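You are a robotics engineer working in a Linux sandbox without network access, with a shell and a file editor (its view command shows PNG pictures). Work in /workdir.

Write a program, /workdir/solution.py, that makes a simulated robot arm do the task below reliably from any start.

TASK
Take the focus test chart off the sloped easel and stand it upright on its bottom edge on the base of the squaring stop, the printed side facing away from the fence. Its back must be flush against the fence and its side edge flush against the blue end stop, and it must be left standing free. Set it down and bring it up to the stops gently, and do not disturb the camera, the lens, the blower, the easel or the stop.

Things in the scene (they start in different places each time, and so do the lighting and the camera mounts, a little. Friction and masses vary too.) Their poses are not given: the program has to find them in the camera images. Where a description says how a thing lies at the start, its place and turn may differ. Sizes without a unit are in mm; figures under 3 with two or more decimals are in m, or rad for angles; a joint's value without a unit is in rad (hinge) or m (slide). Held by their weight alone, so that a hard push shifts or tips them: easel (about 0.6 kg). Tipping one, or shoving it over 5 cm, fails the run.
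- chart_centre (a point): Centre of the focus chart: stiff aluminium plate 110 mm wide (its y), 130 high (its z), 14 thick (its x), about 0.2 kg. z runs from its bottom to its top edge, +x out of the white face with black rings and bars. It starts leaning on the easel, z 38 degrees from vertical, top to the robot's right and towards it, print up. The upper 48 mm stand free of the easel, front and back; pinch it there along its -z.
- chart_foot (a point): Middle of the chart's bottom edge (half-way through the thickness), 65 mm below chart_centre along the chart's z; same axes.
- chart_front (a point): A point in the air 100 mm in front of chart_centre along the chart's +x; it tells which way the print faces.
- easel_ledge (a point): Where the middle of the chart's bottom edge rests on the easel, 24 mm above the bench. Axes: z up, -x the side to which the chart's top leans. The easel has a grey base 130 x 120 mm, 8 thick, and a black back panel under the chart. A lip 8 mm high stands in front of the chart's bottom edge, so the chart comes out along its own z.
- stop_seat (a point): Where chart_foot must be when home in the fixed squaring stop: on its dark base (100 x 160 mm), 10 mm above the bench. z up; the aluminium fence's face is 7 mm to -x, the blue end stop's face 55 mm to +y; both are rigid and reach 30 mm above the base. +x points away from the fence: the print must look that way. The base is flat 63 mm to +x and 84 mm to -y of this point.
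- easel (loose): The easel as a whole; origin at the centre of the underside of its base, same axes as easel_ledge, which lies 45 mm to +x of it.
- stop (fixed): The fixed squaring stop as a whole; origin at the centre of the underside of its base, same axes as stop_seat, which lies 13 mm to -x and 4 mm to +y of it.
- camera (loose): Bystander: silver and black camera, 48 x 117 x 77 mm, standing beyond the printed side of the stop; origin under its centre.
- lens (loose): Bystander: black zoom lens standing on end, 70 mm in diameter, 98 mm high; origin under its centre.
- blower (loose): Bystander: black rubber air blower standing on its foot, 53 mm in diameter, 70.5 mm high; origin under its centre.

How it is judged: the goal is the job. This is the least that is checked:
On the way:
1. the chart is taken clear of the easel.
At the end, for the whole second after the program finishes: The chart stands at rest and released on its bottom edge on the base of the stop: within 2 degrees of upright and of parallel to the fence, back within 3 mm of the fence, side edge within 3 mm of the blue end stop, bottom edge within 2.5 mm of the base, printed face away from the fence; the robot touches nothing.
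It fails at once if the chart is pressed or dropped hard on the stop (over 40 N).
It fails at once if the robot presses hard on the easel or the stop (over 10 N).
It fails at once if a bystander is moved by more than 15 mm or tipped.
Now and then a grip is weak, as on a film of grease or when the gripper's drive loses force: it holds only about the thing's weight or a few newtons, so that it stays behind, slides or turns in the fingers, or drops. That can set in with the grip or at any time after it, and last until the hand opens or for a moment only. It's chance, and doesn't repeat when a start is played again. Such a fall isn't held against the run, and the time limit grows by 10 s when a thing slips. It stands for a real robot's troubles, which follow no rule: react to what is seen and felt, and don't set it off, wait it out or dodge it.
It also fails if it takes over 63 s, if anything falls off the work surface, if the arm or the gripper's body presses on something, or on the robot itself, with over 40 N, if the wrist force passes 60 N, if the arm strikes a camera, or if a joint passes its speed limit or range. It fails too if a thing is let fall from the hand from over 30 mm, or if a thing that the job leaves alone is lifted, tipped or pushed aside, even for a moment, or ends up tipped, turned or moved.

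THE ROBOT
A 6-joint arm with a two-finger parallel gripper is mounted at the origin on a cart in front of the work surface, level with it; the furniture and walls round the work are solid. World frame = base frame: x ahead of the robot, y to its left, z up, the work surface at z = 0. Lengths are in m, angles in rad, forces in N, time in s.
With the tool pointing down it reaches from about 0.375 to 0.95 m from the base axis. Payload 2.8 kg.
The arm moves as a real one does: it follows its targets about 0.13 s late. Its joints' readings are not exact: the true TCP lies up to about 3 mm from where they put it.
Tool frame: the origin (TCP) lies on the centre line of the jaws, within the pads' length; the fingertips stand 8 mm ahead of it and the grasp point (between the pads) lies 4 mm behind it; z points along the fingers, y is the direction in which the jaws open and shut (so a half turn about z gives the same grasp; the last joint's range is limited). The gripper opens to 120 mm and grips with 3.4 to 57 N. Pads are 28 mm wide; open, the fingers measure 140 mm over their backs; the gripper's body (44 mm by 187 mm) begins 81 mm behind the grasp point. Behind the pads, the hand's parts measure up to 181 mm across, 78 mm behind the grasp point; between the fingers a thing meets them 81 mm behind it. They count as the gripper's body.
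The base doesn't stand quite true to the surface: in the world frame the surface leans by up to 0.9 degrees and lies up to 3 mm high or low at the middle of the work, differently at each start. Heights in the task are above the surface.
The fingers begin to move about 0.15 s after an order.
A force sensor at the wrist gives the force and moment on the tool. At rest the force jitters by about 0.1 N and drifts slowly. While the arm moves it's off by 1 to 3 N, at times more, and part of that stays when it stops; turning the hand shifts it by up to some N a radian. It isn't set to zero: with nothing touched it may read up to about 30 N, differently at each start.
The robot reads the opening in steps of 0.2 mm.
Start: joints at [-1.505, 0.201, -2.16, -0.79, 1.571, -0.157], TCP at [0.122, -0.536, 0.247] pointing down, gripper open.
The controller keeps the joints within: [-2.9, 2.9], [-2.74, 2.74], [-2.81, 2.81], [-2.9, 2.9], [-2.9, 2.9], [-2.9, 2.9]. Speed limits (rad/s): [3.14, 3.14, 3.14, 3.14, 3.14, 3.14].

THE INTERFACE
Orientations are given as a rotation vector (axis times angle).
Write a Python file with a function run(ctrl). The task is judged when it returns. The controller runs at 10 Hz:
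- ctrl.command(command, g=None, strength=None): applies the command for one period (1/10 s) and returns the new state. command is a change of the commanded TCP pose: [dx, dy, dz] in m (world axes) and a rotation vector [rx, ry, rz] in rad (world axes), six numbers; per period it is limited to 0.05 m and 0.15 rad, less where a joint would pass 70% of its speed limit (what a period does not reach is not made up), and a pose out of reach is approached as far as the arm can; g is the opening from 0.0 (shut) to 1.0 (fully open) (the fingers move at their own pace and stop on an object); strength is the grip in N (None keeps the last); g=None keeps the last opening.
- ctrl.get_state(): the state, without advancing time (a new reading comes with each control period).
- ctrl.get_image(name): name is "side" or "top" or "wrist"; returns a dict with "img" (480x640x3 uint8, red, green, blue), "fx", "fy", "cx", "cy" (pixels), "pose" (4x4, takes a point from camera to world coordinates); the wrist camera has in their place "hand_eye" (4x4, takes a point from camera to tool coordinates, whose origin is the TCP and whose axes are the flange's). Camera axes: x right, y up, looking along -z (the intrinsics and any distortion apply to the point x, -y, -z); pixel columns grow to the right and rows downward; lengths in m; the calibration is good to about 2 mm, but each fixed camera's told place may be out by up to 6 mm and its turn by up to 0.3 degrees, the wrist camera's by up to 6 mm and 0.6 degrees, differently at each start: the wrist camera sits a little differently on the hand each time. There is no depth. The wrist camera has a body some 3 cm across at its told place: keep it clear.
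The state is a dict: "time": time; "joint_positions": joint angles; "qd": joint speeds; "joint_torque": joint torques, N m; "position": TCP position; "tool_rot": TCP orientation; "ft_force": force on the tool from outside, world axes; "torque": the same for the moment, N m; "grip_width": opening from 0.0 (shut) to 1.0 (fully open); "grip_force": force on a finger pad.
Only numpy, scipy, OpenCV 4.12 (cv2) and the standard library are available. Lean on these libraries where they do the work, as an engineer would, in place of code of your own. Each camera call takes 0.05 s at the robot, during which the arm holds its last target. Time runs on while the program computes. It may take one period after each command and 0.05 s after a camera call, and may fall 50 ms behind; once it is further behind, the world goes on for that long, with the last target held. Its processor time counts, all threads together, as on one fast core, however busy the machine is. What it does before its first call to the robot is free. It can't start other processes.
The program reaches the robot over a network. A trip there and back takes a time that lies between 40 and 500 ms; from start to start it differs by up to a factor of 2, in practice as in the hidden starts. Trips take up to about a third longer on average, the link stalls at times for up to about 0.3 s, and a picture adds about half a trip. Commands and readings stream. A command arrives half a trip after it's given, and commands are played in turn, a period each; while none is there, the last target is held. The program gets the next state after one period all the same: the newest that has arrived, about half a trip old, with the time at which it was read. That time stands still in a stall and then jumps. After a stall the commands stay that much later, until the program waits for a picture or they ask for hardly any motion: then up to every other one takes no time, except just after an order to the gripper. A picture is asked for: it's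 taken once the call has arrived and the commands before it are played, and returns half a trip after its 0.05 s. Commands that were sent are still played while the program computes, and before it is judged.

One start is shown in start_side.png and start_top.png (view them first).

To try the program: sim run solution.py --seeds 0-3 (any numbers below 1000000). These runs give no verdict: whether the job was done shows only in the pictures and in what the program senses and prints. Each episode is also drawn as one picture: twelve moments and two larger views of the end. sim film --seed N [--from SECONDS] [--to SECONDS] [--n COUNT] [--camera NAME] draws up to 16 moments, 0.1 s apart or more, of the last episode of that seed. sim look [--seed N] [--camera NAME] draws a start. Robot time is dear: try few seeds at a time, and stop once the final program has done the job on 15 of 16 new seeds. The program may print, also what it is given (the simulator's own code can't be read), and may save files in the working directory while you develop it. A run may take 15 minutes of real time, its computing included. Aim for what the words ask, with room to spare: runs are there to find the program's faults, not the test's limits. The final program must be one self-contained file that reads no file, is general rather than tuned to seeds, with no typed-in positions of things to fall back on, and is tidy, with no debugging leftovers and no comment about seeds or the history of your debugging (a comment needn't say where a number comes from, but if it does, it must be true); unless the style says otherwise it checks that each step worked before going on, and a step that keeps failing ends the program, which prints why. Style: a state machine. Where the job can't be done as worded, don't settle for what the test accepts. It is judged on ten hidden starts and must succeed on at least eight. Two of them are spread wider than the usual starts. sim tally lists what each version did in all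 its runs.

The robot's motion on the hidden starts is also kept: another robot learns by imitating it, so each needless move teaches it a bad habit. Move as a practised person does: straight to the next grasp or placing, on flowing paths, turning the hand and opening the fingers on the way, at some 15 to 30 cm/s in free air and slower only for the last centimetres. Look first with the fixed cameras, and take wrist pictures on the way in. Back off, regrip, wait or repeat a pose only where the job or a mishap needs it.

View /workdir/start_side.png

View /workdir/start_top.png

```bash
cd /workdir; ls -la; sim --help; sim run --help; sim look --help; sim film --help; nproc; python3 -c "import numpy,scipy,cv2;print(numpy.__version__,scipy.__version__,cv2.__version__)"; pip list 2>/dev/null
```

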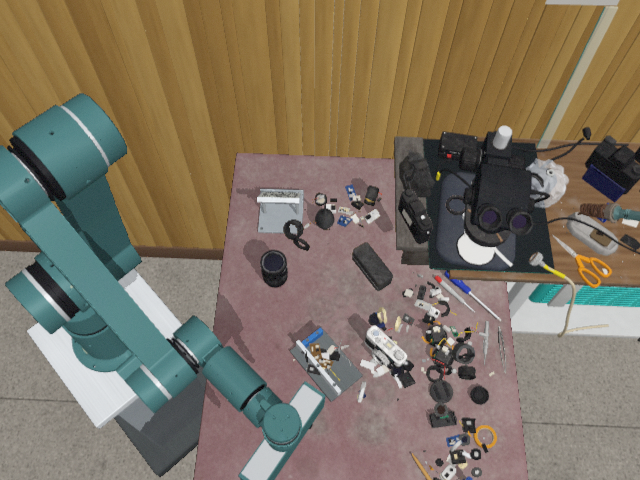

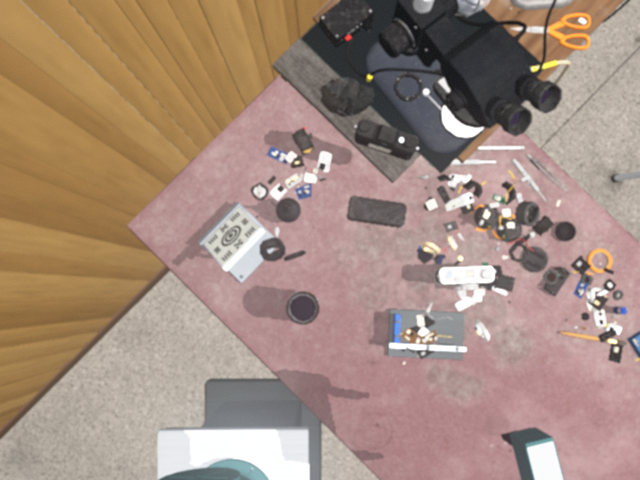

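```text
total 948
drwxr-xr-x  3 agent agent   4096 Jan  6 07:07 .
drwxr-xr-x 23 root  root    4096 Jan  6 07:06 ..
drwxr-xr-x  2 agent agent   4096 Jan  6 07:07 pics
-rw-r--r--  1 agent agent 504620 Jan  1  1970 start_side.png
-rw-r--r--  1 agent agent 447590 Jan  1  1970 start_top.png
usage: sim [-h] {run,look,film,tally} ...

positional arguments:
  {run,look,film,tally}

options:
  -h, --help            show this help message and exit
usage: sim run [-h] [--seeds SEEDS] [--film] program

positional arguments:
  program

options:
  -h, --help     show this help message and exit
  --seeds SEEDS
  --film
usage: sim look [-h] [--seed SEED] [--camera CAMERA]

options:
  -h, --help       show this help message and exit
  --seed SEED
  --camera CAMERA
usage: sim film [-h] [--seed SEED] [--from START] [--to STOP] [--n N]
                [--camera CAMERA]

options:
  -h, --help       show this help message and exit
  --seed SEED
  --from START
  --to STOP
  --n N
  --camera CAMERA
4
2.3.5 1.16.1 4.12.0
```

```bash
cd /workdir; python3 -c "
import cv2,numpy as np
t=cv2.imread('start_top.png');s=cv2.imread('start_side.png')
def c(i,x,y): return cv2.resize(i[y-60:y+60,x-70:x+70],None,fx=5,fy=5,interpolation=cv2.INTER_CUBIC)
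cv2.imwrite('z.png',np.vstack([np.hstack([c(t,245,240),c(t,430,325)]),np.hstack([c(s,285,215),c(s,330,360)])]))
"; sim look --seed 1; sim look --seed 2 --camera wrist; ls pics
```

View /workdir/z.png

```text
picture: /workdir/pics/look_1.png
picture: /workdir/pics/look_2.png
look_1.png
look_2.png
```

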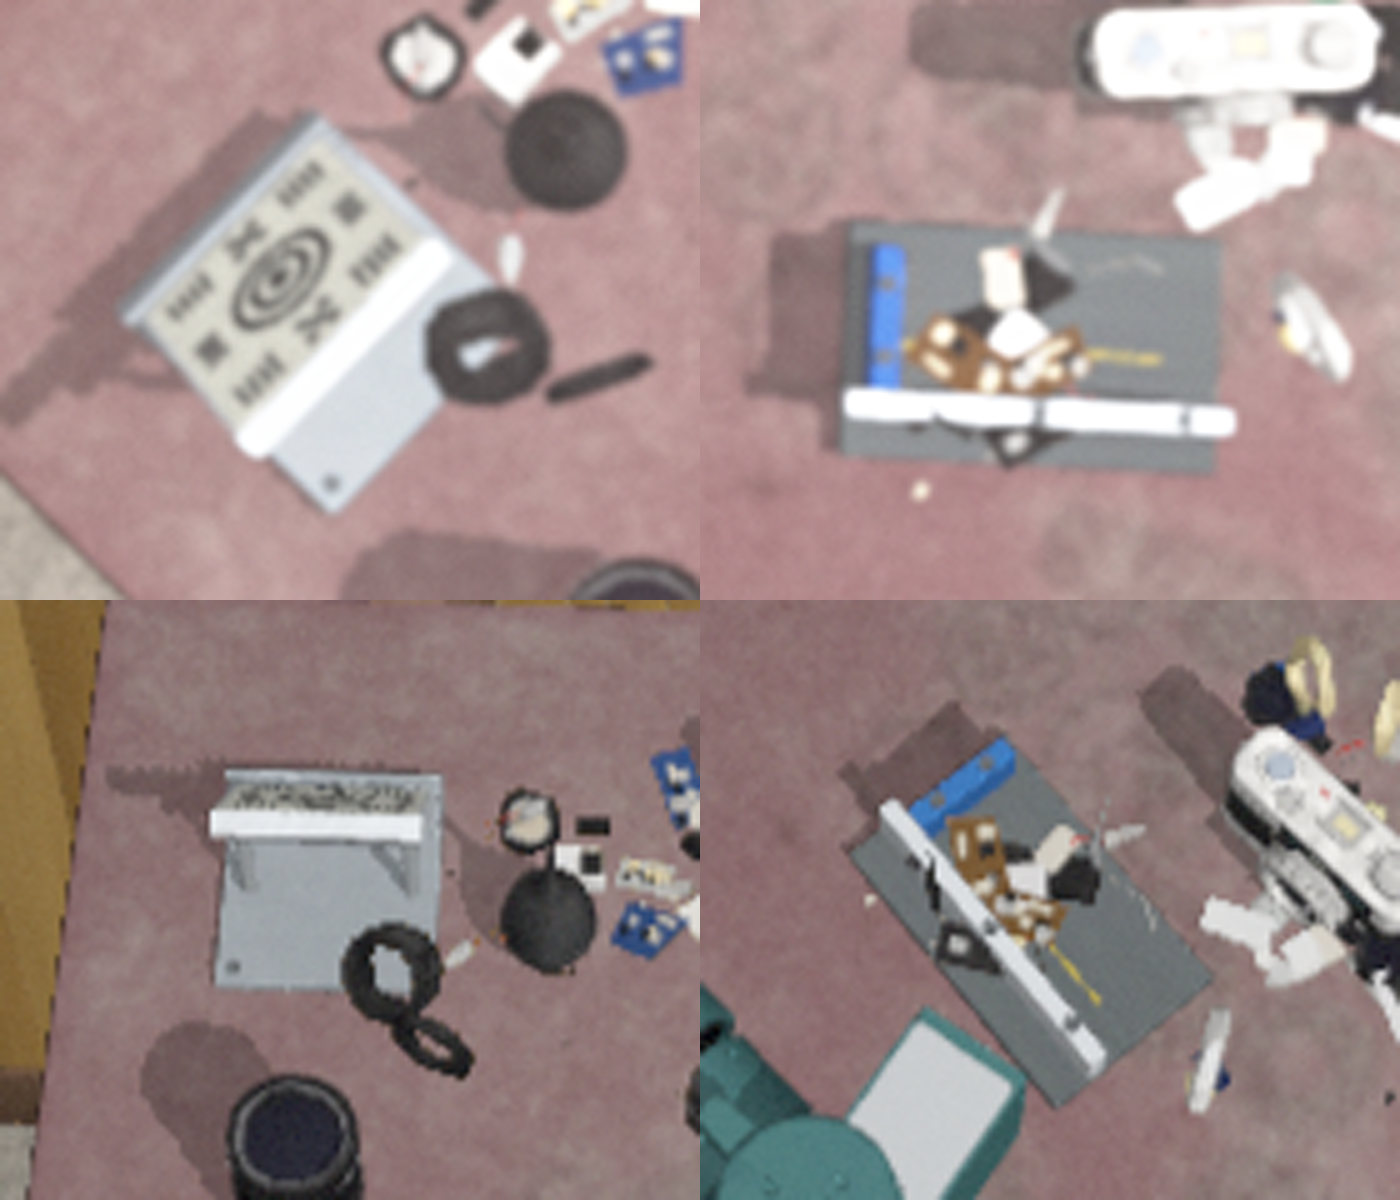

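View /workdir/pics/look_1.png

View /workdir/pics/look_2.png

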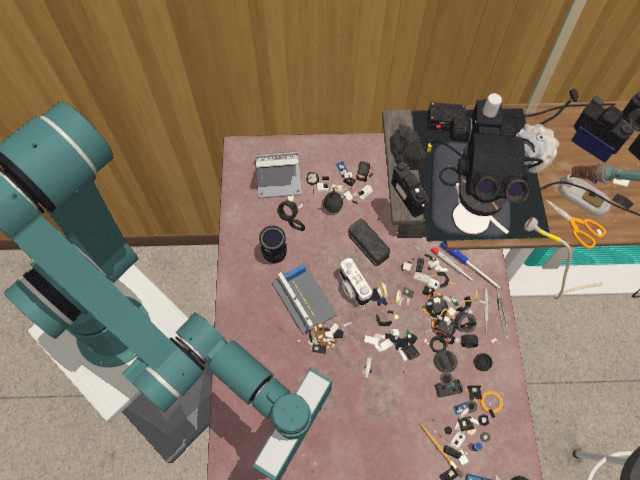

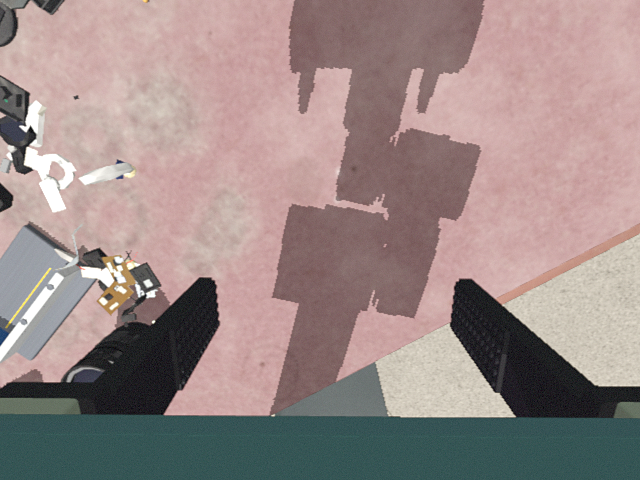

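```bash
cd /workdir; mkdir -p d; cat > probe.py <<'E'
import numpy as np, pickle, os, time
def run(ctrl):
    s=ctrl.get_state()
    d={n:ctrl.get_image(n) for n in ("side","top","wrist")}
    d['state']=s
    np.set_printoptions(precision=4,suppress=True)
    pickle.dump(d,open('/workdir/d/p_%d.pkl'%time.time_ns(),'wb'))
    print(s)
    for n in ("side","top","wrist"): print(n,{k:v for k,v in d[n].items() if k!='img'})
    print(ctrl.get_state()['time'])
E
sim run probe.py --seeds 0-11 > probe.log; head -70 probe.log; ls d
```

```text
seed 0: ran (1.72 s)
  peaks (forces smoothed over 0.04 s; joint_speed as a share of its limit): {'wrist_N': 0.26, 'joint_speed': 0.0}
  printed:
    {'time': 0.0, 'joint_positions': array([-1.5054,  0.201 , -2.167 , -0.7857,  1.5708, -0.1574]), 'qd': array([-0.0003,  0.0002, -0.0015, -0.0007, -0.0012, -0.0001]), 'joint_torque': array([ -0.1287, -40.9864,  15.3411,  -3.8576,  -0.0018,   0.021 ]), 'position': array([ 0.1213, -0.532 ,  0.2424]), 'tool_rot': array([-2.448 ,  1.9554,  0.0121]), 'ft_force': array([ 2.6118,  4.8655, -8.1399]), 'torque': array([ 0.1667, -0.012 ,  0.0474]), 'grip_force': 0.0, 'grip_width': 1.0005662891405729}
    side {'fx': 613.7595901702434, 'fy': 613.7595901702434, 'cx': 316.6326551276956, 'cy': 233.80967237898327, 'pose': array([[ 0.6758,  0.6592, -0.3299,  0.0078],
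           [-0.7369,  0.5921, -0.3263, -0.7028],
           [-0.0197,  0.4635,  0.8859,  1.4497],
           [ 0.    ,  0.    ,  0.    ,  1.    ]])}
    top {'fx': 668.4892232692636, 'fy': 668.4892232692636, 'cx': 328.1021449657293, 'cy': 245.9280929912373, 'pose': array([[ 0.0027,  0.9988, -0.0493,  0.4644],
           [-1.    ,  0.0023, -0.007 , -0.1895],
           [-0.0069,  0.0493,  0.9988,  1.421 ],
           [ 0.    ,  0.    ,  0.    ,  1.    ]])}
    wrist {'fx': 344.0756694081198, 'fy': 344.0756694081198, 'cx': 322.0711187791739, 'cy': 238.61390995832278, 'hand_eye': array([[-0.0012,  0.9634,  0.2681,  0.0749],
           [ 1.    ,  0.001 ,  0.0009, -0.0053],
           [ 0.0006,  0.2681, -0.9634, -0.1546],
           [ 0.    ,  0.    ,  0.    ,  1.    ]])}
    0.3917
seed 1: ran (1.71 s)
  peaks (forces smoothed over 0.04 s; joint_speed as a share of its limit): {'wrist_N': 0.03, 'joint_speed': 0.0}
  printed:
    {'time': 0.0, 'joint_positions': array([-1.5055,  0.2008, -2.1606, -0.7857,  1.5708, -0.1574]), 'qd': array([-0.0007, -0.0002,  0.0011, -0.0005, -0.0004,  0.0007]), 'joint_torque': array([  0.3556, -40.6124,  23.6828,  -3.8952,   0.0697,   0.049 ]), 'position': array([ 0.1214, -0.5352,  0.2454]), 'tool_rot': array([-2.4517,  1.9586,  0.0053]), 'ft_force': array([ 0.6819, -4.7485, -2.102 ]), 'torque': array([0.02  , 0.0008, 0.0201]), 'grip_force': 0.0, 'grip_width': 1.0005662891405729}
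    side {'fx': 613.7595901702434, 'fy': 613.7595901702434, 'cx': 316.6326551276956, 'cy': 233.80967237898327, 'pose': array([[ 0.6867,  0.6604, -0.3038,  0.0433],
           [-0.7268,  0.6166, -0.3026, -0.6844],
           [-0.0125,  0.4286,  0.9034,  1.4806],
           [ 0.    ,  0.    ,  0.    ,  1.    ]])}
    top {'fx': 668.4892232692636, 'fy': 668.4892232692636, 'cx': 328.1021449657293, 'cy': 245.9280929912373, 'pose': array([[-0.0192,  0.9997, -0.0125,  0.4814],
           [-0.9998, -0.0191,  0.0074, -0.1872],
           [ 0.0071,  0.0127,  0.9999,  1.4141],
           [ 0.    ,  0.    ,  0.    ,  1.    ]])}
    wrist {'fx': 344.0756694081198, 'fy': 344.0756694081198, 'cx': 322.0711187791739, 'cy': 238.61390995832278, 'hand_eye': array([[-0.0012,  0.9634,  0.2681,  0.0749],
           [ 1.    ,  0.001 ,  0.0009, -0.0053],
           [ 0.0006,  0.2681, -0.9634, -0.1546],
           [ 0.    ,  0.    ,  0.    ,  1.    ]])}
    0.3833
seed 2: ran (1.72 s)
  peaks (forces smoothed over 0.04 s; joint_speed as a share of its limit): {'wrist_N': 0.25, 'joint_speed': 0.0}
  printed:
    {'time': 0.0, 'joint_positions': array([-1.5054,  0.201 , -2.167 , -0.7857,  1.5708, -0.1574]), 'qd': array([-0.0004,  0.0003, -0.0001,  0.0006, -0.0004, -0.0002]), 'joint_torque': array([ -0.1272, -41.0507,  15.3662,  -3.8598,  -0.0002,  -0.0382]), 'position': array([ 0.1213, -0.532 ,  0.2424]), 'tool_rot': array([-2.448 ,  1.9554,  0.0122]), 'ft_force': array([-0.1967, -1.719 , -7.0147]), 'torque': array([ 0.0281, -0.1067,  0.0268]), 'grip_force': 0.0, 'grip_width': 1.0005662891405729}
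    side {'fx': 613.7595901702434, 'fy': 613.7595901702434, 'cx': 316.6326551276956, 'cy': 233.80967237898327, 'pose': array([[ 0.6999,  0.6327, -0.3314,  0.0262],
           [-0.7141,  0.6097, -0.344 , -0.706 ],
           [-0.0156,  0.4774,  0.8786,  1.4622],
           [ 0.    ,  0.    ,  0.    ,  1.    ]])}
    top {'fx': 668.4892232692636, 'fy': 668.4892232692636, 'cx': 328.1021449657293, 'cy': 245.9280929912373, 'pose': array([[-0.0294,  0.9983, -0.05  ,  0.4463],
           [-0.9995, -0.0301, -0.0133, -0.2109],
           [-0.0147,  0.0495,  0.9987,  1.4417],
           [ 0.    ,  0.    ,  0.    ,  1.    ]])}
    wrist {'fx': 344.0756694081198, 'fy': 344.0756694081198, 'cx': 322.0711187791739, 'cy': 238.61390995832278, 'hand_eye': array([[-0.0012,  0.9634,  0.2681,  0.0749],
           [ 1.    ,  0.001 ,  0.0009, -0.0053],
           [ 0.0006,  0.2681, -0.9634, -0.1546],
           [ 0.    ,  0.    ,  0.    ,  1.    ]])}
    0.3917
seed 3: ran (1.74 s)
  peaks (forces smoothed over 0.04 s; joint_speed as a share of its limit): {'wrist_N': 0.12, 'joint_speed': 0.0}
  printed:
    {'time': 0.0, 'joint_positions': array([-1.5053,  0.2056, -2.1607, -0.7856,  1.5709, -0.1574]), 'qd': array([ 0.0006,  0.0004, -0.0008,  0.0014,  0.001 , -0.    ]), 'joint_torque': array([ -0.5355, -23.1625,  23.6269,  -3.8476,   0.0115,  -0.0075]), 'position': array([ 0.1215, -0.5347,  0.2428]), 'tool_rot': array([-2.449 ,  1.956 ,  0.0103]), 'ft_force': array([2.33  , 0.068 , 0.3687]), 'torque': array([-0.0099, -0.0288,  0.0248]), 'grip_force': 0.0, 'grip_width': 1.0005662891405729}
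    side {'fx': 613.7595901702434, 'fy': 613.7595901702434, 'cx': 316.6326551276956, 'cy': 233.80967237898327, 'pose': array([[ 0.7188,  0.6023, -0.3471, -0.0147],
           [-0.6947,  0.6401, -0.328 , -0.6995],
           [ 0.0246,  0.477 ,  0.8786,  1.4538],
           [ 0.    ,  0.    ,  0.    ,  1.    ]])}
    top {'fx': 668.4892232692636, 'fy': 668.4892232692636, 'cx': 328.1021449657293, 'cy': 245.9280929912373, 'pose': array([[-0.0124,  0.9988, -0.0478,  0.444 ],
           [-0.9999, -0.0128, -0.0068, -0.2025],
           [-0.0074,  0.0477,  0.9988,  1.4342],
           [ 0.    ,  0.    ,  0.    ,  1.    ]])}
    wrist {'fx': 344.0756694081198, 'fy': 344.0756694081198, 'cx': 322.0711187791739, 'cy': 238.61390995832278, 'hand_eye': array([[-0.0012,  0.9634,  0.2681,  0.0749],
           [ 1.    ,  0.001 ,  0.0009, -0.0053],
           [ 0.0006,  0.2681, -0.9634, -0.1546],
           [ 0.    ,  0.    ,  0.    ,  1.    ]])}
    0.4083
seed 4: ran (1.67 s)
  peaks (forces smoothed over 0.04 s; joint_speed as a share of its limit): {'wrist_N': 0.03, 'joint_speed': 0.0}
p_1799219285310490622.pkl
p_1799219285786113715.pkl
p_1799219286524036949.pkl
p_1799219286596741855.pkl
p_1799219295550334840.pkl
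p_1799219295951436717.pkl
p_1799219296268182693.pkl
p_1799219297576355833.pkl
p_1799219304376861406.pkl
p_1799219304830296377.pkl
p_1799219305270387902.pkl
p_1799219306092809239.pkl
```

```bash
cd /workdir; cat > v.py <<'E'
import cv2,numpy as np,pickle,glob
D=[pickle.load(open(f,'rb')) for f in sorted(glob.glob('d/p_*.pkl'))]
def rect(c,z,x0=.15,x1=.85,y0=-.55,y1=.35,res=.0015):
    xs=np.arange(x1,x0,-res);ys=np.arange(y1,y0,-res)
    X,Y=np.meshgrid(xs,ys,indexing='ij');P=np.stack([X,Y,np.full_like(X,z)],-1)
    T=c['pose'];q=(P-T[:3,3])@T[:3,:3]
    u=c['cx']+c['fx']*q[...,0]/-q[...,2];v=c['cy']-c['fy']*q[...,1]/-q[...,2]
    return cv2.remap(c['img'],u.astype('f'),v.astype('f'),cv2.INTER_CUBIC)[...,::-1]
if __name__=='__main__':
  I=[rect(d['top'],.02) for d in D]
  cv2.imwrite('z.png',np.vstack([np.hstack(I[i:i+3]) for i in range(0,12,3)]))
E
python3 v.py
```

View /workdir/z.png

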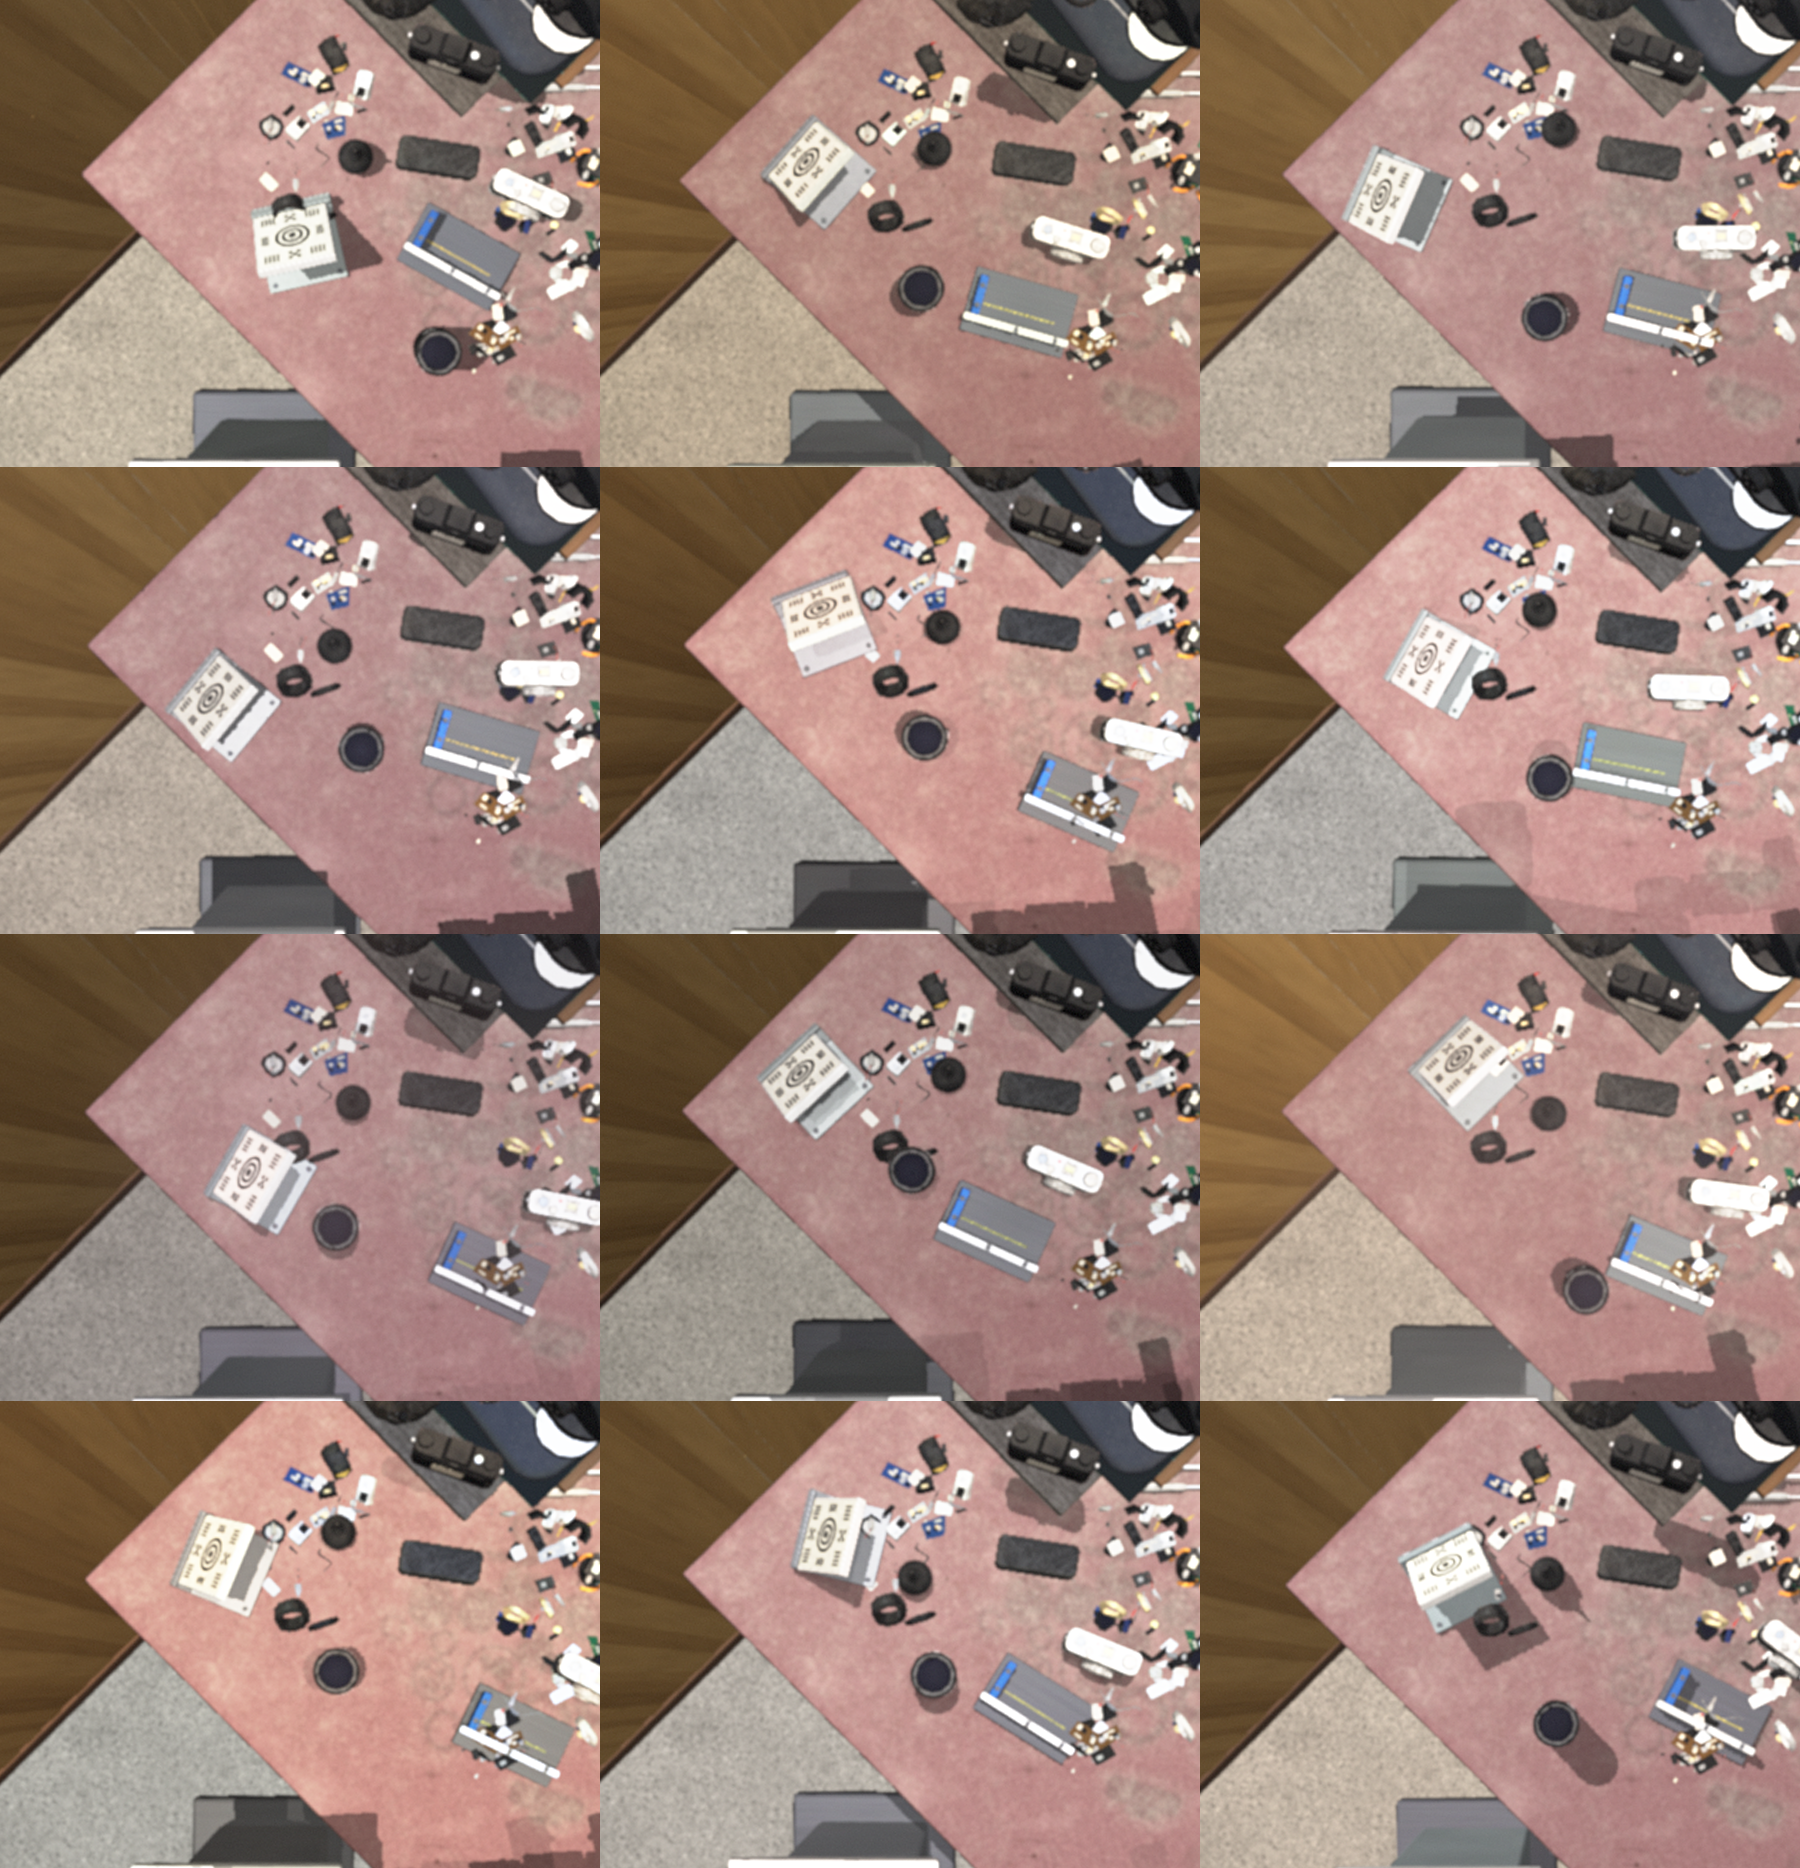

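```bash
cd /workdir; cat > ren.py <<'E'
import pickle,glob,re,os,numpy as np
log=open('probe.log').read()
for blk in log.split('seed ')[1:]:
    s=int(blk.split(':')[0]); m=re.search(r"top .*?array\(\[\[(.*?)\]",blk,re.S); r=np.array([float(x) for x in m.group(1).split(',')])
    for f in glob.glob('d/p_*.pkl'):
        if np.abs(pickle.load(open(f,'rb'))['top']['pose'][0]-r).max()<2e-4: os.rename(f,'d/s_%03d.pkl'%s)
E
python3 ren.py; sed -i 's/p_\*/s_*/' v.py; python3 -c "
from v import *
import v
cv2.imwrite('z.png',np.hstack([rect(D[1]['top'],.075,res=.001),rect(D[1]['top'],.02,res=.001)]))
"; ls d
```

View /workdir/z.png

```text
s_000.pkl
s_001.pkl
s_002.pkl
s_003.pkl
s_004.pkl
s_005.pkl
s_006.pkl
s_007.pkl
s_008.pkl
s_009.pkl
s_010.pkl
s_011.pkl
```

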